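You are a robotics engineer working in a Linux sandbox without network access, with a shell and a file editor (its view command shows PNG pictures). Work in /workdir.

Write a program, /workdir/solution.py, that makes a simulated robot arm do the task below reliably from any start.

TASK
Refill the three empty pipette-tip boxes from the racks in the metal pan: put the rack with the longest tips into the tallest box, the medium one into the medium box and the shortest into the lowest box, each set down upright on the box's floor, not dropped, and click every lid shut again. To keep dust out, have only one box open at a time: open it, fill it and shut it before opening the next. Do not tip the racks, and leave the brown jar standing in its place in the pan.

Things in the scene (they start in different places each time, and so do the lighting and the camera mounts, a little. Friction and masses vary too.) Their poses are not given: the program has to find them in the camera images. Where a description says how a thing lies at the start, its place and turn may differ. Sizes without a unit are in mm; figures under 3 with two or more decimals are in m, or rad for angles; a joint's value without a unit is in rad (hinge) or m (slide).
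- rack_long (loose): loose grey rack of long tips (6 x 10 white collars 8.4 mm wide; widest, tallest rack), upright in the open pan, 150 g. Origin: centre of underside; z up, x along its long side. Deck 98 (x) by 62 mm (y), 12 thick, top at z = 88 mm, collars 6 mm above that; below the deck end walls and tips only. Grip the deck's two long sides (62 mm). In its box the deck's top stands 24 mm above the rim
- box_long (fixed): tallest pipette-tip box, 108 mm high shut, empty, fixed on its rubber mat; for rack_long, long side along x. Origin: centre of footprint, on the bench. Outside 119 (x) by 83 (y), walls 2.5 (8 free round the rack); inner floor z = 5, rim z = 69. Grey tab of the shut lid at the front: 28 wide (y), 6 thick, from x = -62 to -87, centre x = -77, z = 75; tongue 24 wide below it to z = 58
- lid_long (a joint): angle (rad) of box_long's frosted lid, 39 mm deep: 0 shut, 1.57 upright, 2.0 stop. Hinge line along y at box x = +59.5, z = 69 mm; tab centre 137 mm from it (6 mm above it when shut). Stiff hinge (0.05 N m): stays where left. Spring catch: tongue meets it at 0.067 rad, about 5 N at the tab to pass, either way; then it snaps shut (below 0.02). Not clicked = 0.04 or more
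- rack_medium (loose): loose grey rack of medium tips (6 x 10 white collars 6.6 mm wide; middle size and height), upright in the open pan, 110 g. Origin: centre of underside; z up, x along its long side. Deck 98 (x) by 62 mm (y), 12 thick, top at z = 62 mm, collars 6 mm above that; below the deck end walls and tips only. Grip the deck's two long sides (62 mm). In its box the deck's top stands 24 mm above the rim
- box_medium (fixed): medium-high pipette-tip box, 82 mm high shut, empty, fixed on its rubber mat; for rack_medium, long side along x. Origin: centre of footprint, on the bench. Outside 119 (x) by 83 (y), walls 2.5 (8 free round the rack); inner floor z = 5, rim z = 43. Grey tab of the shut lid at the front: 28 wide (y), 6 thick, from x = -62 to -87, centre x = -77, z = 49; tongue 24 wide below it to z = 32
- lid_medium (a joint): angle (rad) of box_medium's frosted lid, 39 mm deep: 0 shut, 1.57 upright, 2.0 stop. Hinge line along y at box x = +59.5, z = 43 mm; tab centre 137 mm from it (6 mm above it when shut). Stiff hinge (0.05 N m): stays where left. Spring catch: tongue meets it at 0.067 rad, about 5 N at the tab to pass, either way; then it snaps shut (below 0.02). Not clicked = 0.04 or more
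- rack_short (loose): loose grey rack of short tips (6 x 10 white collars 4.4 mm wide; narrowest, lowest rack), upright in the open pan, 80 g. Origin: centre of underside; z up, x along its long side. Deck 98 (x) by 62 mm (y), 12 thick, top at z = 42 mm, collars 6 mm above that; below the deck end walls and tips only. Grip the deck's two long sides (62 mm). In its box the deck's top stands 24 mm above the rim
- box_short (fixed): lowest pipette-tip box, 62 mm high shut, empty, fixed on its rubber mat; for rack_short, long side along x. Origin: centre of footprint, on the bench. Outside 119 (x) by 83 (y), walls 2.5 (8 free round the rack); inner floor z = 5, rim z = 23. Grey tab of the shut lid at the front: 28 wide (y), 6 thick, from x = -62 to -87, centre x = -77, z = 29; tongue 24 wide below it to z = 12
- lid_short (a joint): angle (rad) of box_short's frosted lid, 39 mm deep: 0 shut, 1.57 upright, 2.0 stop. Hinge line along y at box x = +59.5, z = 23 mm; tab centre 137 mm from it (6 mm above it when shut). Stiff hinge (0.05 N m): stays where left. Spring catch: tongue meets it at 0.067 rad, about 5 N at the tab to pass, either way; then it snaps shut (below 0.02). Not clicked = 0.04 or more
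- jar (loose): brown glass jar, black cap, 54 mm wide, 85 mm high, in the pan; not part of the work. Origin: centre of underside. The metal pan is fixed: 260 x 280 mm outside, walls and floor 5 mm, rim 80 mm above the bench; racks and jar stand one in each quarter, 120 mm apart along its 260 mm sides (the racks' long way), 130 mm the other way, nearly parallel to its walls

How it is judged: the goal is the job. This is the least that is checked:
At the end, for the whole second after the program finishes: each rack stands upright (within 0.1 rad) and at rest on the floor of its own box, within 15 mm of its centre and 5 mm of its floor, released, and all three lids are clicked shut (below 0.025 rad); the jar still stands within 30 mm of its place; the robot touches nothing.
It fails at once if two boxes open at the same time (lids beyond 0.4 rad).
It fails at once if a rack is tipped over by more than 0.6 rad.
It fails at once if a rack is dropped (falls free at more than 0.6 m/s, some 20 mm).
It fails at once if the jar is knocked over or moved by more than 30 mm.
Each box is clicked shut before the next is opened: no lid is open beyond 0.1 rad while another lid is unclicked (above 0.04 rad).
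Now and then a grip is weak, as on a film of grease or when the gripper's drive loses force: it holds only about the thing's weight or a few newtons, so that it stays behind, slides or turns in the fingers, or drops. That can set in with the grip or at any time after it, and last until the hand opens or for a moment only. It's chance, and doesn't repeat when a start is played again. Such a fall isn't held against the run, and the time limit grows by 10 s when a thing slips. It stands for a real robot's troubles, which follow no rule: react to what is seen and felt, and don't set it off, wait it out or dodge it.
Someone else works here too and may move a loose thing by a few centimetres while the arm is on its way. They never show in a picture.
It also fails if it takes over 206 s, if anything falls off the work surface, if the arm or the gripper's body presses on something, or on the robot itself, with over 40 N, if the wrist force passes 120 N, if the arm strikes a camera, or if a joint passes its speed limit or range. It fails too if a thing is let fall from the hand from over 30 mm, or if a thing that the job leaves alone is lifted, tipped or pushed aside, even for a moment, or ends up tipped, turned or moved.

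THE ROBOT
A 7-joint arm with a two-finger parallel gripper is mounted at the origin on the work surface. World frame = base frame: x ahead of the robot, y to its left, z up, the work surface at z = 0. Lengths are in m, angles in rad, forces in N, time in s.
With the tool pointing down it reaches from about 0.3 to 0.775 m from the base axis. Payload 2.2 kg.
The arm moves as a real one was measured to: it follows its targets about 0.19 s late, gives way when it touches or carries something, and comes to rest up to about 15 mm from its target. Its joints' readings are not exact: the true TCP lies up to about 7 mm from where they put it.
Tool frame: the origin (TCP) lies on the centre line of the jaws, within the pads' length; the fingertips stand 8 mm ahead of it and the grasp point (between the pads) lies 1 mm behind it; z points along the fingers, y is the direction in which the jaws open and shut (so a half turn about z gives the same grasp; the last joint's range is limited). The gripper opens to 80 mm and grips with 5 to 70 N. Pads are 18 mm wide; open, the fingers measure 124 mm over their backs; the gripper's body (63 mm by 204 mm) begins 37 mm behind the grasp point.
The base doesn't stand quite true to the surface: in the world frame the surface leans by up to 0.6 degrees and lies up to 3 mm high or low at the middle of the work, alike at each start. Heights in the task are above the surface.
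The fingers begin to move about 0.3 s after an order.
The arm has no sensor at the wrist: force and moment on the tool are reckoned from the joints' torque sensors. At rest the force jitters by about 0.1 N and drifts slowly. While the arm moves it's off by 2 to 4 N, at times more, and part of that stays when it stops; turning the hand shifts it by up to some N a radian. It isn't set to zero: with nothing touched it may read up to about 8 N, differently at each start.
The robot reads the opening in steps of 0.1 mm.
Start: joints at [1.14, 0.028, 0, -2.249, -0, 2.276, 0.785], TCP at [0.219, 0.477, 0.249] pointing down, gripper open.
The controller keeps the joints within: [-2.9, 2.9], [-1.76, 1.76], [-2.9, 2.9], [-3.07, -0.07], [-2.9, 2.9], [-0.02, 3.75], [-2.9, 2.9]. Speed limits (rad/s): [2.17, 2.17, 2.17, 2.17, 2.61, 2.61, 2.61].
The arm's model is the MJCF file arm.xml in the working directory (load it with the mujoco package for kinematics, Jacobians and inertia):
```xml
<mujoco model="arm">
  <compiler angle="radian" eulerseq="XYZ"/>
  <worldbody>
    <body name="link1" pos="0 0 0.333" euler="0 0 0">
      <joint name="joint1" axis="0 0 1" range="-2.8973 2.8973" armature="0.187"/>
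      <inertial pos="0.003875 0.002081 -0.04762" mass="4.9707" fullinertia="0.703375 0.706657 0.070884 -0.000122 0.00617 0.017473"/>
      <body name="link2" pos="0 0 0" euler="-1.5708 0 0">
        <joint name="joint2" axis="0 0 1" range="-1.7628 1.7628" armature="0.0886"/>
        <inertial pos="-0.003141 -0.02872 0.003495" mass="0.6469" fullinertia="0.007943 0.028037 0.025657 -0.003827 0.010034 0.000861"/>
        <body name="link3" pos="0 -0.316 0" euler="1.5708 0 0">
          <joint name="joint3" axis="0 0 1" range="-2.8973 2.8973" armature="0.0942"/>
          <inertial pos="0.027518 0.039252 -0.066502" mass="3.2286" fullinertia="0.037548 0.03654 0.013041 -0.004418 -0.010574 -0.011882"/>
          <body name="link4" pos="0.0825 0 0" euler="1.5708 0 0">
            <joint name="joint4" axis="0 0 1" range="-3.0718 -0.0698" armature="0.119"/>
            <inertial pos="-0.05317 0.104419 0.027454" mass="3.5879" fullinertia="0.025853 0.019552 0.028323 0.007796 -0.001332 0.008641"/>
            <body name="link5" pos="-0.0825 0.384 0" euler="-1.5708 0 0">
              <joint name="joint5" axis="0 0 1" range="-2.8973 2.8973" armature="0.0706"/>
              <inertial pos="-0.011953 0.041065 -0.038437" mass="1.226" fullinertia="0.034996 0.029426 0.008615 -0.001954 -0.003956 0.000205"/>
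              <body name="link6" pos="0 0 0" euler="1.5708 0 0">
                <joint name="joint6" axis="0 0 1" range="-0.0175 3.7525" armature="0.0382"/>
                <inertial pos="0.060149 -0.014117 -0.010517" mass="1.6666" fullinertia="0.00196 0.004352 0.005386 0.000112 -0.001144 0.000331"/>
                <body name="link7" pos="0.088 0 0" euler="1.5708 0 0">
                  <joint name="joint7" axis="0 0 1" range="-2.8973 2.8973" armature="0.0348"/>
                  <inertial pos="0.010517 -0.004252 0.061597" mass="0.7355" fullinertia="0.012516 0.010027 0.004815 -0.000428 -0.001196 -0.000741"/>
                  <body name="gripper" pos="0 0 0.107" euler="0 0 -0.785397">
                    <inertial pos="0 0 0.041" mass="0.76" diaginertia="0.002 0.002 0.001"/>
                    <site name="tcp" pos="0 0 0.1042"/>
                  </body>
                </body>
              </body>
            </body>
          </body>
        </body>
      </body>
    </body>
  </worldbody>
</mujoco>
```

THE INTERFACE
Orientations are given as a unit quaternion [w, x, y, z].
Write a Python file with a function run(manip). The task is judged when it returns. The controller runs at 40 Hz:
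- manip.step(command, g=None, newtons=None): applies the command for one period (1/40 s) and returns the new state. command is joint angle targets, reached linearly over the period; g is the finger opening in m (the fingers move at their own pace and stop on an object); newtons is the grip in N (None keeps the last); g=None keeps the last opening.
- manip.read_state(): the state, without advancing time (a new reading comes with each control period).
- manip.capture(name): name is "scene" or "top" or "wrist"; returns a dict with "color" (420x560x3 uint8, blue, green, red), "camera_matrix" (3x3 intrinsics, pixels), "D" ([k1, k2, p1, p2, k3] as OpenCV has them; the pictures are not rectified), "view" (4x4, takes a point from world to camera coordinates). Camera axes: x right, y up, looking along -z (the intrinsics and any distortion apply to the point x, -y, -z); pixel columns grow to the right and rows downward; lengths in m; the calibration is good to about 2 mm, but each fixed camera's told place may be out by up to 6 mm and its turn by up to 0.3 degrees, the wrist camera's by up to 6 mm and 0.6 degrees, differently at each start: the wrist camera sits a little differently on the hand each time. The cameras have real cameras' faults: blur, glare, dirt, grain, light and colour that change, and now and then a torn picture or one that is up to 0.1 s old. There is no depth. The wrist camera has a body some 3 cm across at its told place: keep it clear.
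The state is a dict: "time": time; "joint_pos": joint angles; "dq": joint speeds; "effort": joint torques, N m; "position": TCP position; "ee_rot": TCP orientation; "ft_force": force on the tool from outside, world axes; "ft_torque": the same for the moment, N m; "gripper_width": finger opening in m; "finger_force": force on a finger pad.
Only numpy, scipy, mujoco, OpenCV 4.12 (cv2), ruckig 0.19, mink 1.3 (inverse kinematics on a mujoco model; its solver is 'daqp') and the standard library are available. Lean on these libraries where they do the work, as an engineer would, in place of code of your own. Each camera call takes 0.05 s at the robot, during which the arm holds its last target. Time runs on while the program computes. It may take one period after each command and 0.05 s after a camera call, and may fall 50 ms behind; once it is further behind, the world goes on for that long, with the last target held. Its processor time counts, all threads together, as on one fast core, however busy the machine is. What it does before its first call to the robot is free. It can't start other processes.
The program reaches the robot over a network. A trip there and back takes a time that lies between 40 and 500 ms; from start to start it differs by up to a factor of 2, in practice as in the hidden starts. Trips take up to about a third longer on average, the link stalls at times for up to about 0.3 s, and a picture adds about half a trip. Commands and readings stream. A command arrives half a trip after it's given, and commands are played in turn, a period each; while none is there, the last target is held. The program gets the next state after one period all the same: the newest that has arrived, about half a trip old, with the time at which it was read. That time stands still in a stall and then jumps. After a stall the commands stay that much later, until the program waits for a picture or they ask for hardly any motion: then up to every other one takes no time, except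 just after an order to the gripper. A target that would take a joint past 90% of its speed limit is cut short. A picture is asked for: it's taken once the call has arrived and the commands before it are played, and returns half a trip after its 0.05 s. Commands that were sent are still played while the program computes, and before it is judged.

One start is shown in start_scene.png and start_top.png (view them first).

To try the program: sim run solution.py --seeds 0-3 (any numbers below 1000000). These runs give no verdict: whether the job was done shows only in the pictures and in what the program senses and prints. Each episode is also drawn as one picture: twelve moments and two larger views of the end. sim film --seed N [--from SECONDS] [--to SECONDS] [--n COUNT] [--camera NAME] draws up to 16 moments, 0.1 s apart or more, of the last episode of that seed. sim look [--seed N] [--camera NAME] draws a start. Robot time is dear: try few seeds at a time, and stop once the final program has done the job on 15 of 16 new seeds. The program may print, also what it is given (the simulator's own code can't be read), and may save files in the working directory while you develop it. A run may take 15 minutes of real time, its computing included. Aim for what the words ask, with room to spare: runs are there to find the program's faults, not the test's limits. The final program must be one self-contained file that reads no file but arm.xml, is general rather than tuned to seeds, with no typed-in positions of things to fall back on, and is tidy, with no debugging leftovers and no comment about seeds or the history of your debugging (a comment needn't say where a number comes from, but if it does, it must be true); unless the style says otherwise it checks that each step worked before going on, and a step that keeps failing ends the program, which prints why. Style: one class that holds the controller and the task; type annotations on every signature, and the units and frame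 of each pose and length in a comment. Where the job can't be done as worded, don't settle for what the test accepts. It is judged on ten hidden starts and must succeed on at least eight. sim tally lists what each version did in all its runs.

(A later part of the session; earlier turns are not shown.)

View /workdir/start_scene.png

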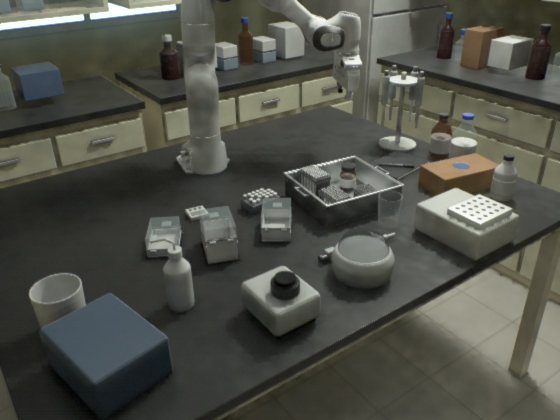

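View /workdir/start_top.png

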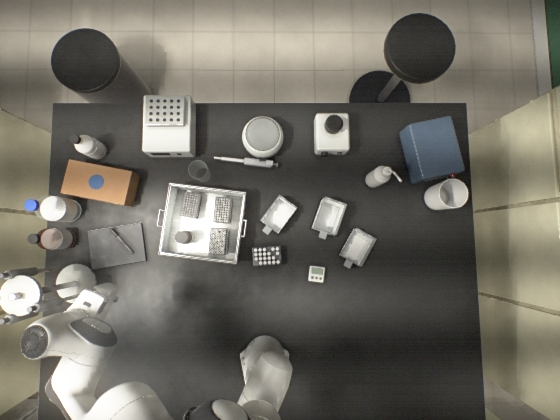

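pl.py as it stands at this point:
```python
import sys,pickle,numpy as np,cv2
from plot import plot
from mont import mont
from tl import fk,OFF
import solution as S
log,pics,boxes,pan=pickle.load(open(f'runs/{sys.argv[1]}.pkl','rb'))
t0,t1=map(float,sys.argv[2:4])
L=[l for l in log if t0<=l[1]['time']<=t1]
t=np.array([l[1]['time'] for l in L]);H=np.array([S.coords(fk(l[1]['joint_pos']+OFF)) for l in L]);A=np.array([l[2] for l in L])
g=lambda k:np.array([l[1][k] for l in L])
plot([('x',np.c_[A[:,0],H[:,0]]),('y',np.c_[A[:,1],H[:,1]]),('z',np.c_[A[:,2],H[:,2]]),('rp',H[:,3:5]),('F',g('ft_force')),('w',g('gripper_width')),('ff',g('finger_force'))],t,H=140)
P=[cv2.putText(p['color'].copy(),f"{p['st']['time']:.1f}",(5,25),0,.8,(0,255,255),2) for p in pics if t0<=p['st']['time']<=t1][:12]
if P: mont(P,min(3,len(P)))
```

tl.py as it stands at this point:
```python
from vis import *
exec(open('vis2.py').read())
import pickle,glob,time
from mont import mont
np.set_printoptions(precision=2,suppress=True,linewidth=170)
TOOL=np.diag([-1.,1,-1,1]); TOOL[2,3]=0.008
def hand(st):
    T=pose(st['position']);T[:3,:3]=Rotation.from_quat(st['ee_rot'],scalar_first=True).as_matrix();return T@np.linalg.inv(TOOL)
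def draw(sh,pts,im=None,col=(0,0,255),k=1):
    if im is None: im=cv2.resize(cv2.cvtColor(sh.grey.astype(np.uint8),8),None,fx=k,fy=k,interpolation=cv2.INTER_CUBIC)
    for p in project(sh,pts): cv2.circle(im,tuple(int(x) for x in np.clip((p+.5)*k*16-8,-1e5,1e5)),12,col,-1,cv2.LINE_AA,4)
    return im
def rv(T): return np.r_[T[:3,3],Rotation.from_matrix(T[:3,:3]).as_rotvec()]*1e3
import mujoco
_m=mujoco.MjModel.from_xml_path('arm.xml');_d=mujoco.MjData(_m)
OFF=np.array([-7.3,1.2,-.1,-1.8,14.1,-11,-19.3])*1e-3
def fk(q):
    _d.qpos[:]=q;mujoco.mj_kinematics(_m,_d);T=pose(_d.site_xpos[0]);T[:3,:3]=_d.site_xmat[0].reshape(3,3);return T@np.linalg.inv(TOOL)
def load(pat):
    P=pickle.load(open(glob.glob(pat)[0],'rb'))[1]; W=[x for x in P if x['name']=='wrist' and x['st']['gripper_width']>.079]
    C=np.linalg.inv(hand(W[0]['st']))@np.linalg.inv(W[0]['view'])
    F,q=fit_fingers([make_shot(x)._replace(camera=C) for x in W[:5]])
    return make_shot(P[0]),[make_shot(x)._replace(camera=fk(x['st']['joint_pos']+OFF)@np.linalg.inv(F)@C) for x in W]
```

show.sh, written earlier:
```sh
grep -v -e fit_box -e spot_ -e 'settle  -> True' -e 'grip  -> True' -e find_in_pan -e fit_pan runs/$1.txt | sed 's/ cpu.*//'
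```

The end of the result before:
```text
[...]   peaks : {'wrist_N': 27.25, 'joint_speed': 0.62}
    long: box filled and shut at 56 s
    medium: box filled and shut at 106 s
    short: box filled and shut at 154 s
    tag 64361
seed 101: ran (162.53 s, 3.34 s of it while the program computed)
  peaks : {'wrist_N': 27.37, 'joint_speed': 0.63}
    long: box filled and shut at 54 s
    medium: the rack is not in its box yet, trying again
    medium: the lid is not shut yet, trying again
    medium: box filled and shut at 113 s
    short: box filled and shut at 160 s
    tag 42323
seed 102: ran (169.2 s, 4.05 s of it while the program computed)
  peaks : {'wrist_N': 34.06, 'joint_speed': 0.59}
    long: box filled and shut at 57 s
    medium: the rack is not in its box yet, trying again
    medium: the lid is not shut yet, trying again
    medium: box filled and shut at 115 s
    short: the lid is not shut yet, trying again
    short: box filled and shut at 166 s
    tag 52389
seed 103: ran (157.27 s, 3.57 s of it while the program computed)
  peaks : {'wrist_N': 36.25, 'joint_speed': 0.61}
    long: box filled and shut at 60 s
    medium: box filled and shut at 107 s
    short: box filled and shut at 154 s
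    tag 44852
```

```bash
cd /workdir; sh show.sh 58027 | sed -n '/medium: box/,$p'; echo; grep -e . runs/36421.txt | sed -n '/long: box/,$p' | sed 's/ cpu.*//' | head -24; echo;  sed -n '/medium: box/,$p' runs/34688.txt; echo; sed -n '/long: box/,/medium: box/p' runs/42323.txt;  echo; sed -n '/long: box/,$p' runs/52389.txt
```

```text
 104.3 PRINT medium: box filled and shut at 104 s
 106.5 tab_hold short -> [ 0.   0.3 -4.8 60.   0.   0. ] miss [-0.3  0.7  0.2] w 0.4 ff 0
 114.8 swing_tab short -> 1.688 miss [  0.2   0.9 -23.7] w 48.0 ff 0
 118.0 find_rack short -> (60 [ 622.3  249.9   53.6    6.3   -6.3 -325.4]) 
 118.0 seated short -> False miss [ 1.7  0.7 -1.5] w 76.0 ff 0
 120.7 find_rack short -> (60 [ 622.2  250.9   53.9   -1.3  -11.9 -327.1]) 
 120.7 measure_rack short -> True miss [-4.2 -1.8 -0.9] w 76.0 ff 0
 120.7 plan_grip short -> [ 631.8  247.6   37.    28.7  -11.9 -327.1] miss [-4.2 -1.8 -0.9] w 76.0 ff 0
 125.3 find_rack short -> (36 [ 620.5  250.    66.6   -2.   -12.  -330.8]) 
 125.3 in_hand short -> [-10.2  -0.2  15.9 -28.8   0.8  -3.7] miss [-1.4 -0.3  1.8] w 61.6 ff 40
 125.3 pick short -> [-10.2  -0.2  15.9 -28.8   0.8  -3.7] miss [-1.4 -0.3  1.8] w 61.6 ff 40
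 128.1 carry short -> True miss [-12.4   2.7  41.7] w 61.6 ff 40
 129.2 find_rack short -> (0 [ 552.2  -80.1   88.   -58.7   -2.1 -430.4]) 
 129.2 find_rack short -> (0 [ 613.6 -115.6   63.9  -21.7  360.5 -398.4]) 
 129.2 find_rack short -> (0 [ 612.  -103.    64.8    1.   363.9 -363.8]) 
 129.2 find_rack short -> (0 [ 606.1 -103.8   83.3   -9.2   62.1 -418.8]) 
 129.2 in_hand short -> [-10.2  -0.2  15.9 -28.8   0.8  -3.7] miss [ 0.6  0.3 -0.8] w 61.6 ff 40
 132.1 set_down short -> True miss [-1.8  0.9 -1.4] w 61.6 ff 40
 135.3 find_rack short -> (24 [ 553.5  -83.1   52.9   -6.6  -18.5 -437.3]) 
 135.3 measure_rack short -> False miss [-1.5  1.2  1.9] w 76.0 ff 0
 135.3 PRINT short: the rack is not in its box yet, trying again
 137.9 find_rack short -> (60 [ 554.1  -84.1   51.3   -0.7  -16.8 -435.7]) 
 137.9 find_lost short -> True miss [1.  0.8 2.7] w 76.0 ff 0
 137.9 seated short -> True miss [1.  0.8 2.7] w 76.0 ff 0
 140.6 find_rack short -> (24 [ 553.4  -83.    53.    -8.7  -17.2 -437.3]) 
 140.6 measure_rack short -> False miss [-2.6  0.7 -1. ] w 76.0 ff 0
 140.6 PRINT short: the rack is not in its box yet, trying again
 143.2 find_rack short -> (59 [ 553.9  -84.1   51.8   -2.6  -13.7 -435.2]) 
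 143.2 find_lost short -> True miss [1.  0.7 2.8] w 76.0 ff 0
 143.2 seated short -> True miss [1.  0.7 2.8] w 76.0 ff 0
 146.0 find_rack short -> (20 [ 553.5  -83.    52.9   -7.4  -17.5 -437.2]) 
 146.0 measure_rack short -> False miss [-2.6  0.7 -1.3] w 76.0 ff 0
 146.0 PRINT short: the rack is not in its box yet, trying again
 148.7 find_rack short -> (60 [ 553.9  -84.1   51.8   -2.1  -13.5 -435.8]) 
 148.7 find_lost short -> True miss [1.  0.7 2.7] w 76.0 ff 0
 148.7 seated short -> True miss [1.  0.7 2.7] w 76.0 ff 0
 151.4 find_rack short -> (20 [ 553.5  -83.    52.9   -7.3  -17.7 -437.2]) 
 151.4 measure_rack short -> False miss [-2.6  0.7 -1.3] w 76.0 ff 0
 151.4 PRINT short: the rack is not in its box yet, trying again
 154.1 find_rack short -> (60 [ 553.9  -84.1   51.8   -1.6  -14.1 -435.7]) 
 154.1 find_lost short -> True miss [1.  0.7 2.7] w 76.0 ff 0
 154.1 seated short -> True miss [1.  0.7 2.7] w 76.0 ff 0
 156.7 find_rack short -> (23 [ 553.5  -83.1   52.8   -5.7  -18.1 -437.2]) 
 156.7 measure_rack short -> False miss [-2.7  0.7 -1.3] w 76.0 ff 0
 156.7 PRINT short: the rack is not in its box yet, trying again
 156.7 PRINT Stopped: the short rack does not get into its box

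  55.9 PRINT long: box filled and shut at 56 s
  57.9 fit_box medium -> (0.753 [ 478.6 -384.9    0.3    0.     0.  -630. ]) 
  57.9 tab_hold medium -> [   1.4    1.8   -5.7  300.  -240.     0. ] miss [0.2 1.3 0. ] w 0.4 ff 0
  60.4 swing_tab medium -> None miss [ 2.8  1.3 -8.6] w 48.0 ff 0
  60.4 PRINT medium: the tab was missed or slipped, trying again
  65.8 press_lid medium -> True miss [  2.2   3.7 -21.8] w 0.4 ff 0
  67.8 fit_box medium -> (0.759 [ 478.6 -384.8    0.4    0.     0.  -629.8]) 
  67.8 tab_hold medium -> [   1.4    1.8   -5.7  300.  -240.     0. ] miss [-0.1  1.7  0.5] w 0.4 ff 0
  70.5 swing_tab medium -> None miss [ 3.5  1.1 -0.4] w 48.0 ff 0
  70.5 PRINT medium: the tab was missed or slipped, trying again
  76.0 press_lid medium -> True miss [  2.2   3.7 -19.1] w 0.4 ff 0
  78.0 fit_box medium -> (0.771 [ 478.5 -384.8    0.4    0.     0.  -629.7]) 
  78.0 tab_hold medium -> [   1.4    1.8   -5.7  300.  -240.     0. ] miss [-0.1  1.7  0.5] w 0.4 ff 0
  80.6 swing_tab medium -> None miss [  0.6   1.9 -10. ] w 48.0 ff 0
  80.6 PRINT medium: the tab was missed or slipped, trying again
  86.2 press_lid medium -> True miss [  2.2   3.7 -18.4] w 0.4 ff 0
  88.2 fit_box medium -> (0.765 [ 478.6 -384.8    0.4    0.     0.  -629.5]) 
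  88.2 tab_hold medium -> [   1.4    1.8   -5.7  300.  -240.     0. ] miss [-0.1  1.7  0.5] w 0.4 ff 0
  90.6 swing_tab medium -> None miss [ 3.6  1.  -6.9] w 48.0 ff 0
  90.6 PRINT medium: the tab was missed or slipped, trying again
  96.0 press_lid medium -> True miss [  2.1   3.8 -22.5] w 0.4 ff 0
  96.0 PRINT Stopped: the medium box's lid does not open

 100.5 PRINT medium: box filled and shut at 100 s
 103.3 fit_box short -> (0.750 [ 594.   -64.9    1.2    0.     0.  -594.8])  cpu 0.07
 103.3 tab_hold short -> [  0.    0.4  -3.6 120.    0.    0. ] miss [-0.3  0.7  0.4] w 0.4 ff 0 cpu 0.14
 106.6 settle  -> True miss [-0.8  0.2 -0.3] w 48.0 ff 0 cpu 0.14
 107.2 grip  -> True miss [-0.5  0.5 -0.1] w 27.8 ff 26 cpu 0.06
 111.7 swing_tab short -> 1.680 miss [  0.1   1.4 -20.5] w 48.0 ff 0 cpu 0.76
 114.6 find_rack short -> (60 [ 533.4  151.8   53.9   -5.4   -1.  -283.9])  cpu 0.14
 114.6 find_in_pan short -> True miss [3.  1.6 2. ] w 76.0 ff 0 cpu 0.30
 114.6 seated short -> False miss [3.  1.6 2. ] w 76.0 ff 0 cpu 0.00
 117.2 find_rack short -> (56 [ 533.3  151.9   52.9    1.8  -11.6 -280.8])  cpu 0.15
 117.2 measure_rack short -> True miss [-2.5 -0.8 -1.4] w 76.0 ff 0 cpu 0.34
 117.2 plan_grip short -> [ 523.8  154.6   38.8    1.8  -11.6 -280.8] miss [-2.5 -0.8 -1.4] w 76.0 ff 0 cpu 1.49
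 120.4 settle  -> True miss [-0.1 -0.7  0.3] w 76.0 ff 0 cpu 0.06
 121.0 grip  -> True miss [ 0.1 -0.7  0.5] w 61.6 ff 40 cpu 0.04
 122.5 find_rack short -> (36 [ 532.   150.7   65.9   -0.    -9.6 -281.6])  cpu 0.23
 122.5 in_hand short -> [ 9.4 -0.4 13.3 -2.5  2.6  0.4] miss [-0.6 -0.9  1.7] w 61.6 ff 40 cpu 0.29
 122.5 pick short -> [ 9.4 -0.4 13.3 -2.5  2.6  0.4] miss [-0.6 -0.9  1.7] w 61.6 ff 40 cpu 2.33
 124.9 carry short -> True miss [-9.9  3.5 34.7] w 61.6 ff 40 cpu 0.19
 125.9 find_rack short -> (36 [ 599.1  -57.1   92.3 -156.3   -1.1 -594.1])  cpu 0.22
 125.9 in_hand short -> [ 9.3 -0.4 13.4 -0.5  3.4  1.1] miss [0.3 0.4 0.5] w 61.6 ff 40 cpu 0.31
 127.5 settle  -> True miss [-0.3  0.3  1. ] w 61.6 ff 40 cpu 0.04
 128.7 set_down short -> True miss [-1.8  0.9 -2.1] w 61.6 ff 40 cpu 0.52
 132.0 find_rack short -> (60 [ 594.5  -63.3   53.3    2.5  -15.2 -597.8])  cpu 0.17
 132.0 measure_rack short -> True miss [-0.8  1.   2. ] w 76.0 ff 0 cpu 0.33
 132.0 seated short -> True miss [-0.8  1.   2. ] w 76.0 ff 0 cpu 0.00
 132.0 tab_hold short -> [ 0.  0. -6.  0.  0.  0.] miss [-0.8  1.   2. ] w 76.0 ff 0 cpu 0.00
 136.4 settle  -> False miss [-1.7  0.9 -4.9] w 48.0 ff 0 cpu 0.14
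 137.0 swing_tab short -> None miss [ -1.2   0.8 -27.4] w 48.0 ff 0 cpu 0.40
 137.0 PRINT short: the lid is not shut yet, trying again
 137.0 tab_hold short -> [ 0.  0. -6.  0.  0.  0.] miss [ -1.2   0.8 -27.4] w 48.0 ff 0 cpu 0.00
 140.9 settle  -> True miss [0.1 0.6 0.6] w 48.0 ff 0 cpu 0.18
 141.6 grip  -> True miss [-0.   0.4  0.6] w 27.8 ff 25 cpu 0.04
 145.7 swing_tab short -> 0.442 miss [  0.9   0.1 -20. ] w 48.0 ff 0 cpu 0.65
 150.7 press_lid short -> True miss [  0.2  -0.6 -15.8] w 0.4 ff 0 cpu 0.34
 150.7 PRINT short: box filled and shut at 151 s

  53.7 PRINT long: box filled and shut at 54 s
  56.3 fit_box medium -> (0.794 [ 448.8 -443.6    0.1    0.     0.  -390. ])  cpu 0.06
  56.3 tab_hold medium -> [ 0.  0. -6.  0.  0.  0.] miss [ 0.3  1.5 -0.1] w 0.4 ff 0 cpu 0.00
  59.3 settle  -> True miss [0.4 0.3 0.7] w 48.0 ff 0 cpu 0.07
  60.0 grip  -> True miss [0.3 0.1 0.6] w 27.8 ff 25 cpu 0.04
  64.5 swing_tab medium -> 1.676 miss [ -0.    1.5 -18.7] w 48.0 ff 0 cpu 0.49
  68.2 find_rack medium -> (60 [515.1 190.   72.4  -5.9 -11.5  53. ])  cpu 0.21
  68.2 find_rack short -> (60 [637.1 314.2  54.3   3.8  -8.9  37.3])  cpu 0.21
  68.2 find_in_pan medium -> True miss [ 0.1 -0.1 -0.1] w 76.0 ff 0 cpu 0.64
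  68.2 seated medium -> False miss [ 0.1 -0.1 -0.1] w 76.0 ff 0 cpu 0.00
  70.9 find_rack medium -> (59 [514.5 189.7  72.6   2.7 -11.9  53.7])  cpu 0.15
  70.9 measure_rack medium -> True miss [-3.1 -1.4 -2. ] w 76.0 ff 0 cpu 0.29
  70.9 plan_grip medium -> [514.7 189.8  49.6   2.7 -11.9  53.7] miss [-3.1 -1.4 -2. ] w 76.0 ff 0 cpu 0.00
  73.0 settle  -> True miss [-0.2 -0.3  0.3] w 76.0 ff 0 cpu 0.04
  73.6 grip  -> True miss [-0.1 -0.2  0.4] w 61.6 ff 40 cpu 0.03
  75.3 find_rack medium -> (36 [513.8 188.8  73.1   3.3 -11.8  53.9])  cpu 0.21
  75.3 in_hand medium -> [-0.  -0.4  9.6  0.3  0.5  1.7] miss [-0.8 -0.5  1.8] w 61.2 ff 40 cpu 0.29
  77.4 pick medium -> None miss [ -0.1  -0.3 -21.2] w 76.0 ff 0 cpu 0.87
  78.4 find_rack medium -> (60 [513.1 188.5  72.6   2.5 -11.2  53. ])  cpu 0.09
  78.4 measure_rack medium -> True miss [-0.4 -0.5  0.7] w 76.0 ff 0 cpu 0.15
  78.4 seated medium -> False miss [-0.4 -0.5  0.7] w 76.0 ff 0 cpu 0.00
  78.4 PRINT medium: the rack is not in its box yet, trying again
  78.4 seated medium -> False miss [-0.4 -0.5  0.7] w 76.0 ff 0 cpu 0.00
  79.5 find_rack medium -> (60 [513.1 188.5  72.6   2.4 -11.5  53. ])  cpu 0.09
  79.5 measure_rack medium -> True miss [-0.2  0.2  0.6] w 76.0 ff 0 cpu 0.14
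  79.5 plan_grip medium -> [513.3 188.6  49.6   2.4 -11.5  53. ] miss [-0.2  0.2  0.6] w 76.0 ff 0 cpu 0.00
  81.5 settle  -> True miss [-0.2 -0.1  0.4] w 76.0 ff 0 cpu 0.05
  82.1 grip  -> True miss [-0.1 -0.1  0.4] w 61.6 ff 40 cpu 0.04
  83.6 find_rack medium -> (24 [512.3 187.7  85.8   3.6 -12.9  53.3])  cpu 0.19
  83.6 in_hand medium -> [-0.  -0.5 22.5  0.9 -1.   1.2] miss [-0.8 -0.3  1.7] w 61.6 ff 40 cpu 0.29
  83.6 pick medium -> [-0.  -0.5 22.5  0.9 -1.   1.2] miss [-0.8 -0.3  1.7] w 61.6 ff 40 cpu 0.62
  87.4 carry medium -> True miss [-15.6   9.6  43.2] w 61.6 ff 40 cpu 0.24
  88.6 find_rack medium -> (24 [ 449.1 -443.5  126.1   -0.7    0.5 -388.7])  cpu 0.19
  88.6 in_hand medium -> [-0.  -0.4 22.4  1.6  1.5  2.2] miss [ 0.3 -0.   0. ] w 61.6 ff 40 cpu 0.29
  90.5 settle  -> True miss [-0.7  1.1  1. ] w 61.6 ff 40 cpu 0.05
  91.7 set_down medium -> True miss [-1.3  1.8 -0.6] w 61.6 ff 40 cpu 0.52
  95.0 find_rack medium -> (60 [ 447.6 -442.2   72.1    5.   -12.2 -393.1])  cpu 0.10
  95.0 measure_rack medium -> True miss [-1.5  2.2  2. ] w 76.0 ff 0 cpu 0.24
  95.0 seated medium -> True miss [-1.5  2.2  2. ] w 76.0 ff 0 cpu 0.00
  95.0 tab_hold medium -> [ 0.  0. -6.  0.  0.  0.] miss [-1.5  2.2  2. ] w 76.0 ff 0 cpu 0.00
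  99.4 settle  -> False miss [-0.7  2.6 -5. ] w 48.0 ff 0 cpu 0.15
 100.0 swing_tab medium -> None miss [ -0.6   2.5 -22.9] w 48.0 ff 0 cpu 0.35
 100.0 PRINT medium: the lid is not shut yet, trying again
 100.0 tab_hold medium -> [ 0.  0. -6.  0.  0.  0.] miss [ -0.6   2.5 -22.9] w 48.0 ff 0 cpu 0.00
 103.6 settle  -> True miss [ 0.  -0.2 -0. ] w 48.0 ff 0 cpu 0.15
 104.3 grip  -> True miss [-0.  -0.2 -0. ] w 27.8 ff 25 cpu 0.04
 108.1 swing_tab medium -> 0.441 miss [  0.2   1.3 -19.5] w 48.0 ff 0 cpu 0.57
 113.3 press_lid medium -> True miss [  0.7   1.8 -15.4] w 0.4 ff 0 cpu 0.35
 113.3 PRINT medium: box filled and shut at 113 s

  56.8 PRINT long: box filled and shut at 57 s
  59.2 fit_box medium -> (0.653 [ 557.6 -286.     0.6    0.     0.  -508.5])  cpu 0.06
  59.2 tab_hold medium -> [ 0.  0. -6.  0.  0.  0.] miss [-0.   1.1  0.1] w 0.4 ff 0 cpu 0.00
  61.9 settle  -> True miss [-0.1  1.1  0.4] w 48.0 ff 0 cpu 0.06
  62.6 grip  -> True miss [-0.2  0.7  0.4] w 27.8 ff 25 cpu 0.05
  67.1 swing_tab medium -> 1.674 miss [ -0.7   0.7 -20.8] w 48.0 ff 0 cpu 0.50
  70.4 find_rack medium -> (60 [383.1 333.9  72.2   7.2 -10.   53.1])  cpu 0.14
  70.4 find_rack short -> (60 [392.7 203.7  52.3  -0.8  -8.2 156.7])  cpu 0.14
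  70.4 find_in_pan medium -> True miss [ 0.2 -0.1 -0.1] w 76.0 ff 0 cpu 0.47
  70.4 seated medium -> False miss [ 0.2 -0.1 -0.1] w 76.0 ff 0 cpu 0.00
  73.1 find_rack medium -> (60 [382.6 333.7  72.2   4.2  -5.8  53.2])  cpu 0.09
  73.1 measure_rack medium -> True miss [-2.3 -2.4 -1.7] w 76.0 ff 0 cpu 0.23
  73.1 plan_grip medium -> [382.8 333.8  49.2   4.2  -5.8  53.2] miss [-2.3 -2.4 -1.7] w 76.0 ff 0 cpu 0.00
  75.2 settle  -> True miss [ 0.1 -0.5  0.3] w 76.0 ff 0 cpu 0.05
  75.8 grip  -> True miss [ 0.2 -0.4  0.4] w 61.6 ff 40 cpu 0.04
  77.2 find_rack medium -> (48 [381.6 332.4  72.7   3.   -9.9  52. ])  cpu 0.21
  77.2 in_hand medium -> [-0.8 -0.4  9.8 -2.1 -3.1 -0.2] miss [-0.3 -0.9  1.7] w 61.2 ff 40 cpu 0.26
  79.4 pick medium -> None miss [  0.   -0.4 -31.5] w 76.0 ff 0 cpu 0.80
  80.6 find_rack medium -> (60 [380.7 331.7  72.1   5.1  -6.1  52.5])  cpu 0.09
  80.6 measure_rack medium -> True miss [ 0.1 -0.6  0.7] w 76.0 ff 0 cpu 0.16
  80.6 seated medium -> False miss [ 0.1 -0.6  0.7] w 76.0 ff 0 cpu 0.00
  80.6 PRINT medium: the rack is not in its box yet, trying again
  80.6 seated medium -> False miss [ 0.1 -0.6  0.7] w 76.0 ff 0 cpu 0.00
  81.8 find_rack medium -> (60 [380.7 331.7  72.2   4.3  -5.9  52.1])  cpu 0.09
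  81.8 measure_rack medium -> True miss [ 0.3 -0.1  0.2] w 76.0 ff 0 cpu 0.16
  81.8 plan_grip medium -> [380.8 331.8  49.2   4.3  -5.9  52.1] miss [ 0.3 -0.1  0.2] w 76.0 ff 0 cpu 0.00
  83.8 settle  -> True miss [-0.  -0.3  0.3] w 76.0 ff 0 cpu 0.07
  84.5 grip  -> True miss [ 0.1 -0.2  0.4] w 61.8 ff 40 cpu 0.05
  85.9 find_rack medium -> (35 [380.4 330.6  84.9   6.5 -11.6  53.4])  cpu 0.19
  85.9 in_hand medium -> [ 0.  -0.4 22.3  1.2 -4.5  2.1] miss [-0.4 -0.6  1.5] w 61.6 ff 40 cpu 0.25
  85.9 pick medium -> [ 0.  -0.4 22.3  1.2 -4.5  2.1] miss [-0.4 -0.6  1.5] w 61.6 ff 40 cpu 0.65
  89.6 carry medium -> True miss [-12.6   5.8  33. ] w 61.6 ff 40 cpu 0.26
  90.7 find_rack medium -> (36 [ 558.3 -285.   126.8    0.9   -4.8 -510.2])  cpu 0.13
  90.7 in_hand medium -> [-0.1 -0.4 22.3  1.9 -6.5  1.3] miss [0.9 0.8 0.1] w 61.6 ff 40 cpu 0.20
  92.6 settle  -> True miss [-0.2  1.4  1. ] w 61.6 ff 40 cpu 0.05
  93.8 set_down medium -> True miss [-1.   1.8  0.1] w 61.6 ff 40 cpu 0.42
  97.0 find_rack medium -> (60 [ 556.2 -284.2   73.     6.8   -8.2 -512.9])  cpu 0.12
  97.0 measure_rack medium -> True miss [-1.7  1.6  1.9] w 76.0 ff 0 cpu 0.28
  97.0 seated medium -> True miss [-1.7  1.6  1.9] w 76.0 ff 0 cpu 0.00
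  97.0 tab_hold medium -> [ 0.  0. -6.  0.  0.  0.] miss [-1.7  1.6  1.9] w 76.0 ff 0 cpu 0.00
 101.8 settle  -> False miss [-1.7  0.8 -4.7] w 48.0 ff 0 cpu 0.18
 102.4 swing_tab medium -> None miss [ -1.6   0.7 -25.6] w 48.0 ff 0 cpu 0.40
 102.4 PRINT medium: the lid is not shut yet, trying again
 102.4 tab_hold medium -> [ 0.  0. -6.  0.  0.  0.] miss [ -1.6   0.7 -25.6] w 48.0 ff 0 cpu 0.00
 105.7 settle  -> True miss [ 0.4 -0.3  0.3] w 48.0 ff 0 cpu 0.13
 106.4 grip  -> True miss [ 0.4 -0.3  0.3] w 27.8 ff 25 cpu 0.05
 110.3 swing_tab medium -> 0.445 miss [  0.2   0.3 -23.9] w 48.0 ff 0 cpu 0.57
 115.3 press_lid medium -> True miss [ -0.1   1.1 -19.4] w 0.4 ff 0 cpu 0.34
 115.3 PRINT medium: box filled and shut at 115 s
 117.8 fit_box short -> (0.706 [ 455.3 -408.    -0.6    0.     0.  -575.8])  cpu 0.05
 117.8 tab_hold short -> [ 0.  0. -6.  0.  0.  0.] miss [-0.   1.6  0.5] w 0.4 ff 0 cpu 0.00
 120.8 settle  -> True miss [0.2 0.2 0.7] w 48.0 ff 0 cpu 0.10
 121.5 grip  -> True miss [0.2 0.2 0.6] w 27.8 ff 25 cpu 0.06
 126.3 swing_tab short -> 1.673 miss [ -0.3   0.7 -21.6] w 48.0 ff 0 cpu 0.71
 129.9 find_rack short -> (60 [392.7 203.6  52.3  -2.6  -7.1 156.1])  cpu 0.15
 129.9 find_in_pan short -> True miss [ 0.4  0.  -0.3] w 76.0 ff 0 cpu 0.42
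 129.9 seated short -> False miss [ 0.4  0.  -0.3] w 76.0 ff 0 cpu 0.00
 132.7 find_rack short -> (60 [392.4 202.9  51.8   2.5  -5.3 157.5])  cpu 0.13
 132.7 measure_rack short -> True miss [-3.3 -2.2 -1.8] w 76.0 ff 0 cpu 0.34
 132.7 plan_grip short -> [392.5 203.   34.8 -27.5  -5.3 157.5] miss [-3.3 -2.2 -1.8] w 76.0 ff 0 cpu 0.12
 134.8 settle  -> True miss [-0.2 -0.9  0.1] w 76.0 ff 0 cpu 0.06
 135.5 grip  -> True miss [-0.2 -0.8  0.1] w 61.8 ff 40 cpu 0.05
 136.9 find_rack short -> (42 [392.2 202.5  64.2   4.  -10.3 158.9])  cpu 0.16
 136.9 in_hand short -> [ 0.3 -0.8 16.5 31.4 -3.1  1.3] miss [-0.6 -0.1  0.9] w 61.6 ff 40 cpu 0.23
 136.9 pick short -> [ 0.3 -0.8 16.5 31.4 -3.1  1.3] miss [-0.6 -0.1  0.9] w 61.6 ff 40 cpu 0.93
 140.6 carry short -> True miss [-12.8   7.8  46.5] w 61.6 ff 40 cpu 0.30
 141.7 find_rack short -> (36 [ 455.9 -407.3   85.3   -1.    -2.8 -575.2])  cpu 0.13
 141.7 in_hand short -> [ 0.2 -0.7 16.6 30.9 -3.8  1.6] miss [ 0.6  0.6 -0.1] w 61.6 ff 40 cpu 0.21
 143.3 settle  -> True miss [0.2 1.7 0.9] w 61.6 ff 40 cpu 0.06
 144.4 set_down short -> True miss [-0.8  2.5  0. ] w 61.6 ff 40 cpu 0.42
 147.7 find_rack short -> (57 [ 455.1 -405.9   52.4    4.5   -6.7 -577.8])  cpu 0.16
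 147.7 measure_rack short -> True miss [-0.8  2.9  2.1] w 76.0 ff 0 cpu 0.33
 147.7 seated short -> True miss [-0.8  2.9  2.1] w 76.0 ff 0 cpu 0.00
 147.7 tab_hold short -> [ 0.  0. -6.  0.  0.  0.] miss [-0.8  2.9  2.1] w 76.0 ff 0 cpu 0.00
 152.3 settle  -> False miss [-1.2  2.9 -6.6] w 48.0 ff 0 cpu 0.20
 152.9 swing_tab short -> None miss [ -0.8   2.6 -28.2] w 48.0 ff 0 cpu 0.40
 152.9 PRINT short: the lid is not shut yet, trying again
 152.9 tab_hold short -> [ 0.  0. -6.  0.  0.  0.] miss [ -0.8   2.6 -28.2] w 48.0 ff 0 cpu 0.00
 156.1 settle  -> True miss [ 0.2 -0.1  0.8] w 48.0 ff 0 cpu 0.15
 156.8 grip  -> True miss [ 0.2 -0.2  0.8] w 27.8 ff 25 cpu 0.04
 160.8 swing_tab short -> 0.444 miss [  0.7   0.2 -22.1] w 48.0 ff 0 cpu 0.62
 165.9 press_lid short -> True miss [  1.    2.2 -20.3] w 0.4 ff 0 cpu 0.40
 165.9 PRINT short: box filled and shut at 166 s
```

```bash
cd /workdir; python pl.py 58027 120 138; cp m.png m1.png; python pl.py 52389 147 157; cp p.png p1.png; python pl.py 36421 57 62;python - <<'E'
import cv2,numpy as np,pickle
cv2.imwrite('p.png',np.vstack([cv2.imread('p1.png')[:700],cv2.imread('p.png')[:700]]))
np.set_printoptions(precision=3,suppress=True,linewidth=150)
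log=pickle.load(open('runs/36421.pkl','rb'))[0]
for l in [l for l in log if 58.2<l[1]['time']<60.4][::3]: print(round(l[1]['time'],2),l[0],l[2],l[1]['ft_force'])
E
```

View /workdir/p.png

View /workdir/m1.png

```text
58.23 [-0.664  0.35   0.018 -1.993 -0.037  2.348 -2.34 ] [ 0.478 -0.366  0.168  0.     0.    -0.629] [-2.952  4.145 -2.204]
58.32 [-0.667  0.342  0.019 -2.011 -0.025  2.366 -2.354] [ 0.478 -0.366  0.168  0.    -0.    -0.629] [-3.067  4.182 -2.118]
58.38 [-0.68   0.312  0.023 -2.07   0.013  2.416 -2.397] [ 0.477 -0.365  0.167  0.003 -0.003 -0.629] [-2.956  4.092 -2.098]
58.48 [-0.692  0.299  0.028 -2.113  0.05   2.463 -2.436] [ 0.474 -0.364  0.163  0.018 -0.014 -0.629] [-2.931  4.251 -2.051]
58.54 [-0.709  0.298  0.039 -2.156  0.107  2.526 -2.491] [ 0.469 -0.361  0.156  0.046 -0.037 -0.63 ] [-3.007  4.154 -2.206]
58.61 [-0.729  0.302  0.056 -2.2    0.202  2.604 -2.583] [ 0.46  -0.358  0.144  0.089 -0.071 -0.63 ] [-2.476  4.117 -1.708]
58.68 [-0.748  0.306  0.077 -2.241  0.341  2.676 -2.719] [ 0.45  -0.353  0.131  0.141 -0.113 -0.63 ] [-0.683  3.084  0.019]
58.74 [-0.954  0.4    0.263 -2.322  0.387  2.822 -2.821] [ 0.439 -0.348  0.116  0.195 -0.156 -0.63 ] [-0.155  2.287  0.32 ]
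58.84 [-1.191  0.402  0.492 -2.313  0.319  2.852 -2.813] [ 0.43  -0.344  0.104  0.241 -0.193 -0.63 ] [-2.339  0.841 -2.319]
58.92 [-1.349  0.367  0.634 -2.368  0.267  2.882 -2.798] [ 0.423 -0.341  0.095  0.275 -0.22  -0.63 ] [-2.164  1.403  1.17 ]
59.0 [-1.414  0.396  0.688 -2.384  0.237  2.915 -2.798] [ 0.419 -0.339  0.09   0.293 -0.235 -0.63 ] [-1.65   1.732 -0.552]
59.07 [-1.409  0.45   0.686 -2.386  0.217  2.952 -2.797] [ 0.418 -0.338  0.085  0.3   -0.24  -0.63 ] [-1.564  0.937 -0.892]
59.14 [-1.435  0.474  0.692 -2.382  0.201  2.96  -2.804] [ 0.418 -0.338  0.08   0.3   -0.24  -0.63 ] [-0.294  1.548 -0.178]
59.22 [-1.426  0.461  0.683 -2.384  0.2    2.958 -2.8  ] [ 0.418 -0.338  0.076  0.3   -0.24  -0.63 ] [-1.737  1.129 -2.128]
59.29 [-1.421  0.476  0.677 -2.38   0.198  2.965 -2.802] [ 0.418 -0.338  0.074  0.3   -0.24  -0.63 ] [0.429 6.759 8.026]
59.37 [-1.415  0.501  0.67  -2.372  0.194  2.975 -2.806] [ 0.418 -0.338  0.074  0.3   -0.24  -0.63 ] [1.156 1.924 1.796]
59.43 [-1.407  0.529  0.661 -2.363  0.189  2.988 -2.809] [ 0.418 -0.338  0.073  0.3   -0.24  -0.63 ] [3.704 8.    7.519]
59.52 [-1.405  0.52   0.658 -2.368  0.187  2.989 -2.806] [ 0.418 -0.338  0.069  0.3   -0.24  -0.63 ] [2.283 7.228 4.49 ]
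59.59 [-1.399  0.523  0.652 -2.368  0.183  2.996 -2.804] [ 0.418 -0.338  0.064  0.3   -0.24  -0.63 ] [0.778 7.128 8.225]
59.67 [-1.392  0.537  0.643 -2.365  0.177  3.006 -2.804] [ 0.418 -0.338  0.059  0.3   -0.24  -0.63 ] [-5.232  9.112 16.319]
59.73 [-1.391  0.523  0.642 -2.372  0.176  3.004 -2.801] [ 0.418 -0.338  0.054  0.3   -0.24  -0.63 ] [-5.014  9.75  18.248]
59.82 [-1.389  0.525  0.64  -2.371  0.176  3.006 -2.801] [ 0.418 -0.338  0.053  0.3   -0.24  -0.63 ] [-4.809 10.285 17.988]
59.89 [-1.4    0.513  0.651 -2.378  0.189  2.988 -2.807] [ 0.418 -0.338  0.053  0.3   -0.24  -0.63 ] [-5.176 10.13  18.052]
59.95 [-1.43   0.454  0.683 -2.405  0.222  2.945 -2.814] [ 0.418 -0.338  0.055  0.3   -0.24  -0.63 ] [-5.556 10.193 19.407]
60.03 [-1.442  0.443  0.697 -2.406  0.232  2.934 -2.817] [ 0.418 -0.338  0.061  0.3   -0.24  -0.63 ] [-5.7   10.1   19.777]
60.12 [-1.455  0.443  0.711 -2.401  0.24   2.922 -2.821] [ 0.418 -0.338  0.071  0.3   -0.24  -0.63 ] [-5.049  9.533 21.172]
60.19 [-1.465  0.443  0.723 -2.397  0.247  2.912 -2.825] [ 0.418 -0.338  0.081  0.3   -0.24  -0.63 ] [-2.491  7.887 14.336]
60.26 [-1.47   0.449  0.728 -2.393  0.251  2.907 -2.827] [ 0.418 -0.338  0.089  0.3   -0.24  -0.63 ] [0.054 3.15  5.366]
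60.35 [-1.477  0.425  0.737 -2.4    0.256  2.896 -2.825] [ 0.418 -0.338  0.092  0.3   -0.24  -0.63 ] [-3.126  2.532 -2.439]
```

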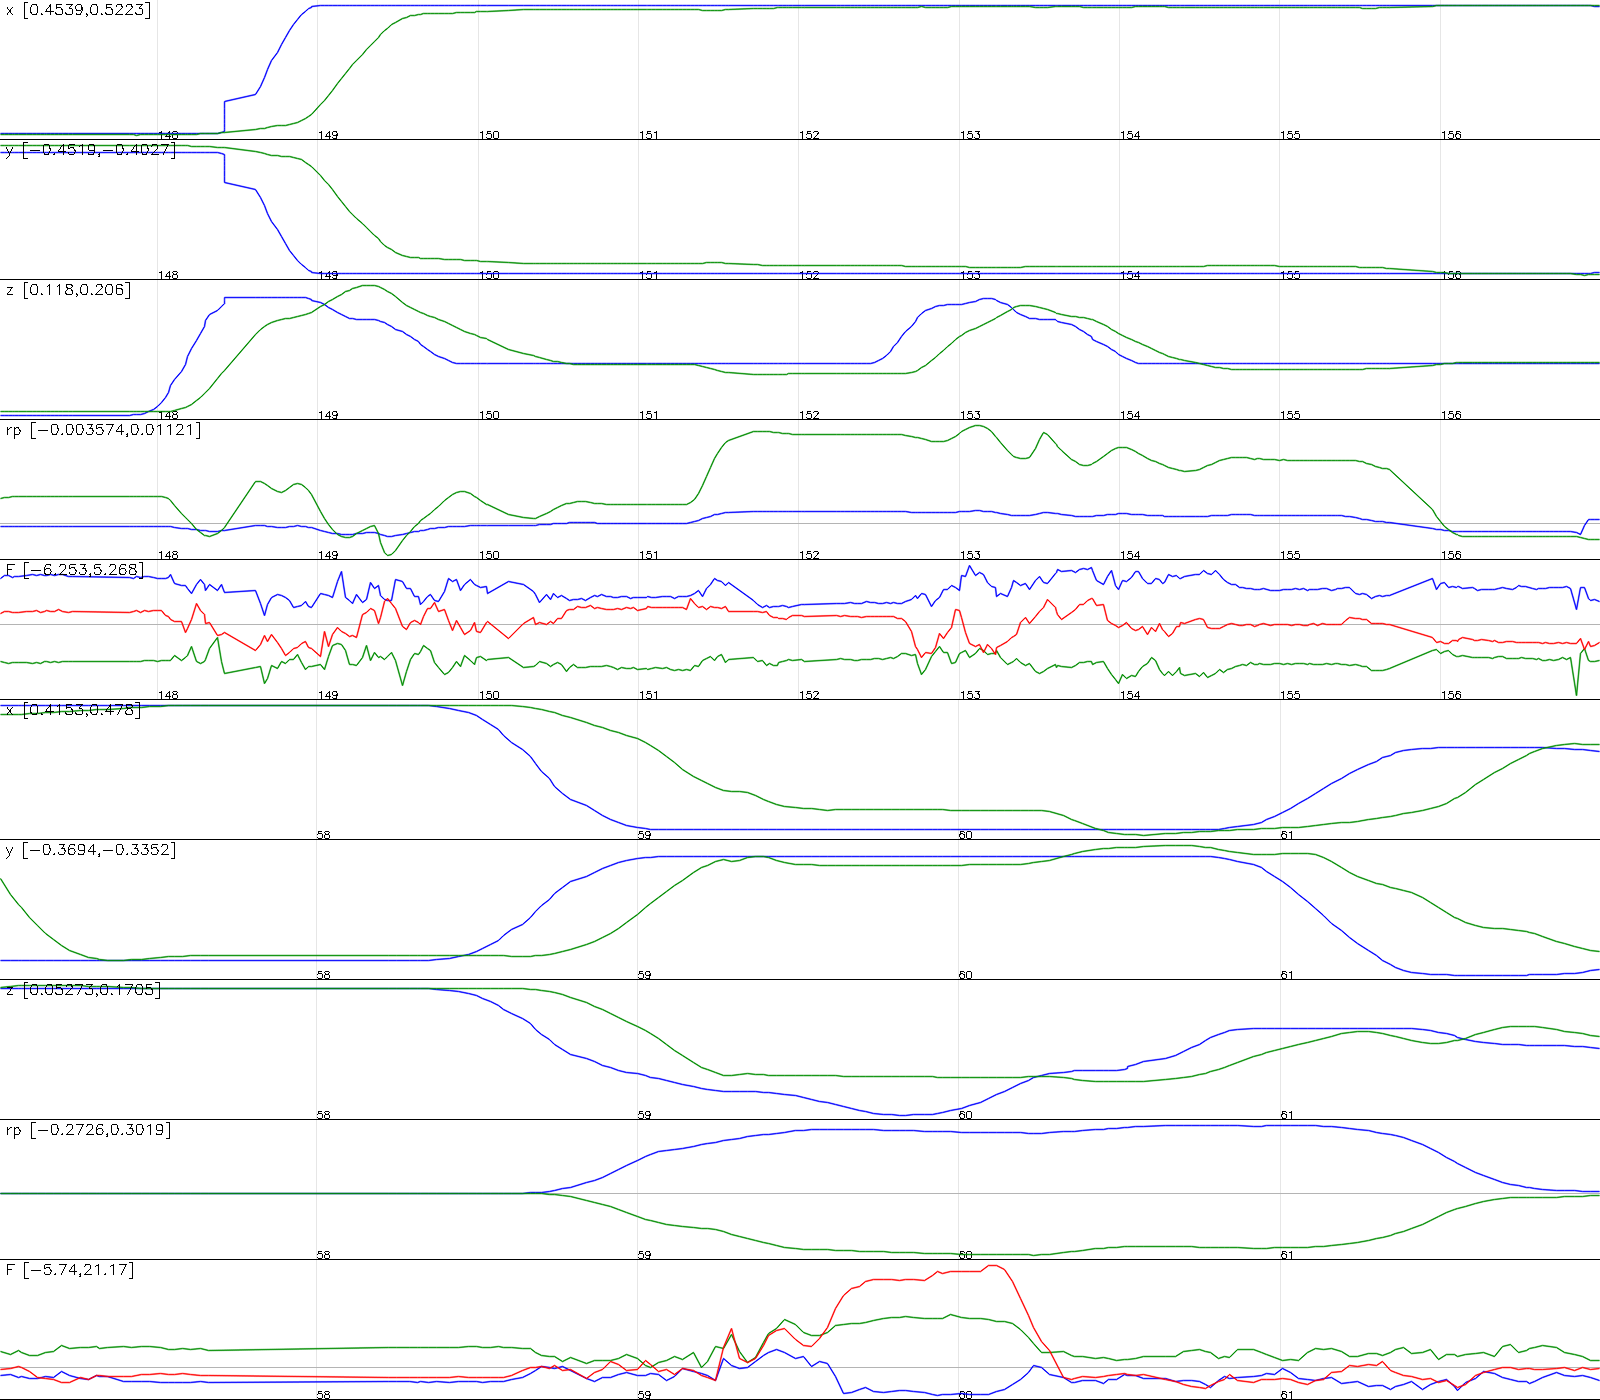

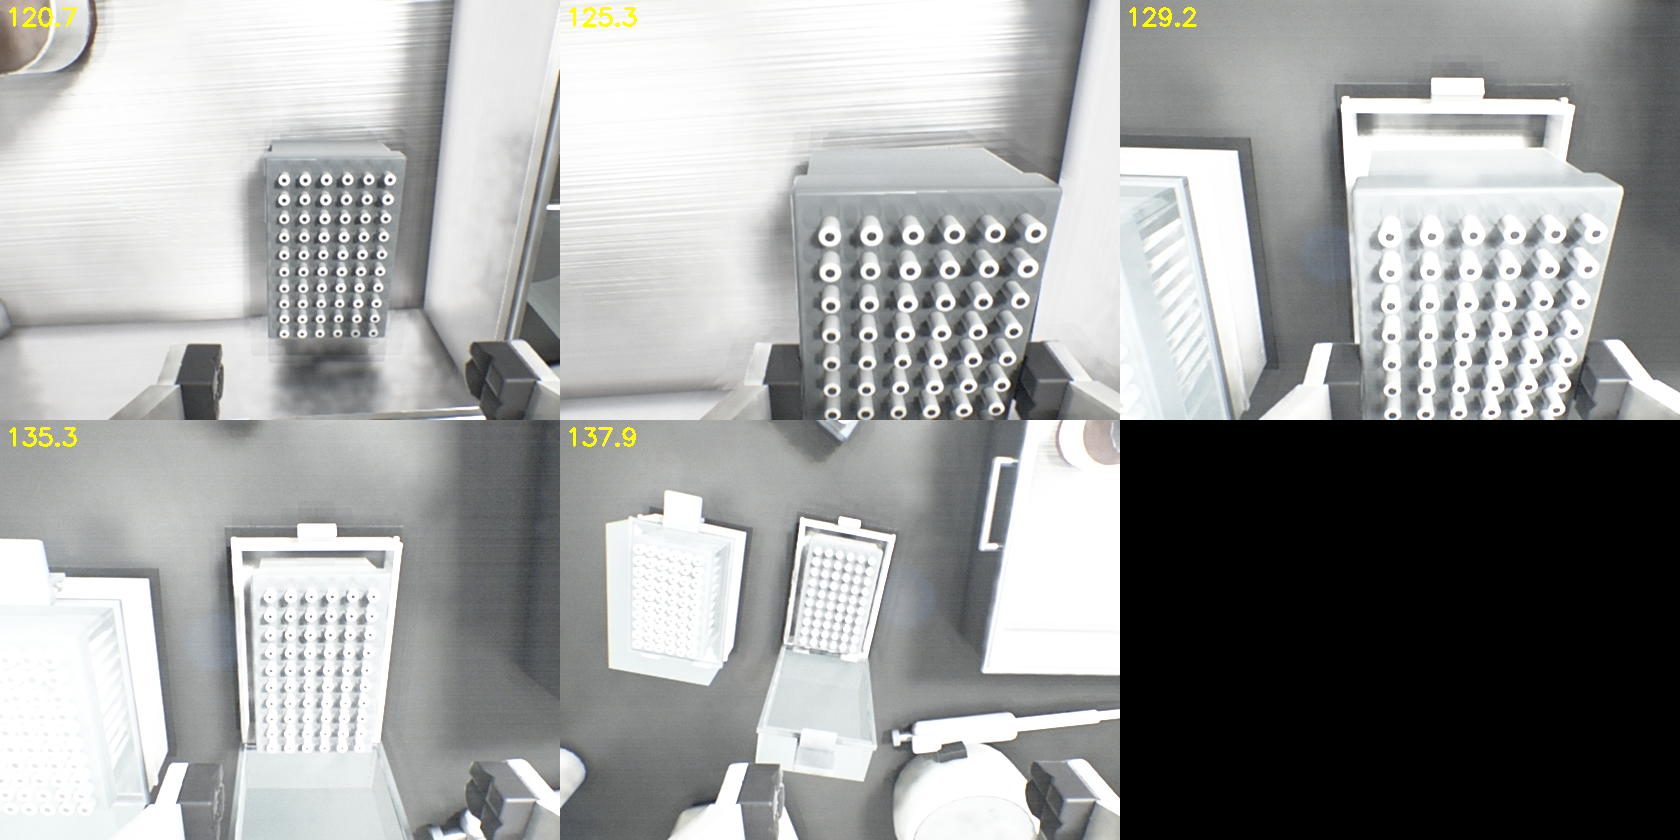

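```bash
cd /workdir; python - <<'E'
import pickle,numpy as np,glob,re,solution as S
from tl import fk,OFF
np.set_printoptions(precision=1,suppress=True,linewidth=150)
log=pickle.load(open('runs/52389.pkl','rb'))[0]
L=[l for l in log if 150.3<l[1]['time']<152.3];q0=L[0][1]['joint_pos']
for l in L[::4]: print(f"{l[1]['time']:.2f}",(l[0]-q0)*1e3,(l[1]['joint_pos']-q0)*1e3,(fk(l[1]['joint_pos']+OFF)[:3,3]-l[2][:3])*1e3)
for f in glob.glob('runs/*.txt')+glob.glob('old/*.txt'):
    P={}
    for m in re.finditer(r'find_rack (\w+) -> \((\d+) \[(.*?)\]',open(f).read()):
        v=np.array(m[3].split(),float)
        if v[1]>110 and int(m[2])>50: P.setdefault(m[1],[]).append(v[:2])
    print(f,[np.ptp(v,axis=0).max().round() for v in P.values()])
E
```

```text
150.34 [ 15.7  12.5 -20.    6.8  19.3  25.    2. ] [0. 0. 0. 0. 0. 0. 0.] [-2.1  3.7  5.5]
150.45 [ 15.7  12.5 -20.    6.8  19.3  25.    2. ] [-0.   5.1 -0.  -0.  -0.   4.3 -0. ] [-2.1  3.7  2.4]
150.55 [ 15.7  12.5 -20.    6.8  19.3  25.    2. ] [-0.   8.4 -0.  -0.  -0.   6.7 -0. ] [-2.1  3.8  0.4]
150.64 [ 15.7  12.5 -20.    6.8  19.3  25.    2. ] [-0.   9.4  0.  -0.  -0.   7.4 -0. ] [-2.1  3.8 -0.2]
150.74 [ 15.7  12.5 -20.    6.8  19.3  25.    2. ] [-0.   9.4  0.  -0.  -0.   7.6 -0. ] [-2.1  3.7 -0.2]
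150.84 [ 15.7  12.5 -20.    6.8  19.3  25.    2. ] [ 0.   9.4 -0.  -0.  -0.   7.7 -0. ] [-2.1  3.7 -0.2]
150.95 [ 15.7  12.5 -20.    6.8  19.3  25.    2. ] [-0.   9.4  0.  -0.  -0.   7.8 -0. ] [-2.1  3.7 -0.2]
151.05 [ 15.7  12.5 -20.    6.8  19.3  25.    2. ] [-0.   9.4 -0.  -0.  -0.   7.8 -0. ] [-2.1  3.7 -0.2]
151.15 [  9.6  28.6 -16.1  21.2  21.6   5.7 -10.4] [ 0.   9.4  0.  -0.   0.   7.8 -0. ] [-2.1  3.7 -0.2]
151.25 [  0.5  36.9  -8.7  42.7  23.2 -23.4 -26.7] [ 0.   9.4 -0.  -0.  -0.   7.8 -0. ] [-2.1  3.7 -0.2]
151.35 [  0.5  36.9  -8.7  42.7  23.2 -23.4 -26.7] [-0.  10.  -0.  -0.   0.2  7.8 -0. ] [-2.2  3.8 -0.6]
151.45 [  0.5  36.9  -8.7  42.7  23.2 -23.4 -26.7] [-0.  14.4 -0.1  1.1  0.3  7.4 -0. ] [-2.5  4.1 -3.2]
151.54 [  0.5  36.9  -8.7  42.7  23.2 -23.4 -26.7] [-0.  20.2 -0.1  5.1  0.3  6.3 -0. ] [-2.3  3.9 -5.5]
151.56 [  0.5  36.9  -8.7  42.7  23.2 -23.4 -26.7] [-0.  21.1 -0.1  5.9  0.3  6.2 -0. ] [-2.2  3.8 -5.8]
151.74 [  0.5  36.9  -8.7  42.7  23.2 -23.4 -26.7] [-0.  26.5 -0.1 11.2  0.3  5.3 -0. ] [-1.5  3.2 -7.3]
151.84 [  0.5  36.9  -8.7  42.7  23.2 -23.4 -26.7] [-0.  26.7 -0.1 12.3  0.3  4.5 -0. ] [-1.4  3.1 -7. ]
151.93 [  0.5  36.9  -8.7  42.7  23.2 -23.4 -26.7] [-0.  26.7 -0.1 13.   0.3  4.  -0. ] [-1.2  3.  -6.8]
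152.03 [  0.5  36.9  -8.7  42.7  23.2 -23.4 -26.7] [-0.  26.7 -0.1 13.4  0.3  3.7 -0. ] [-1.2  2.9 -6.7]
152.03 [  0.5  36.9  -8.7  42.7  23.2 -23.4 -26.7] [-0.  26.7 -0.1 13.4  0.3  3.7 -0. ] [-1.2  2.9 -6.7]
152.23 [  0.5  36.9  -8.7  42.7  23.2 -23.4 -26.7] [-0.  26.7 -0.1 13.4  0.3  3.7 -0. ] [-1.2  2.9 -6.6]
runs/51921.txt [np.float64(0.0), np.float64(1.0), np.float64(1.0)]
runs/52389.txt [np.float64(1.0), np.float64(2.0), np.float64(1.0)]
runs/34688.txt [np.float64(1.0), np.float64(1.0), np.float64(0.0)]
runs/64361.txt [np.float64(0.0), np.float64(0.0), np.float64(0.0)]
runs/36421.txt [np.float64(1.0), np.float64(0.0), np.float64(0.0)]
runs/58027.txt [np.float64(1.0), np.float64(0.0), np.float64(1.0)]
runs/42323.txt [np.float64(1.0), np.float64(2.0), np.float64(0.0)]
runs/44852.txt [np.float64(0.0), np.float64(0.0), np.float64(1.0)]
old/45384.txt [np.float64(0.0), np.float64(0.0), np.float64(0.0)]
old/43118.txt [np.float64(0.0), np.float64(1.0), np.float64(0.0)]
old/60697.txt [np.float64(0.0), np.float64(1.0), np.float64(1.0)]
old/47463.txt [np.float64(1.0), np.float64(0.0), np.float64(0.0)]
```

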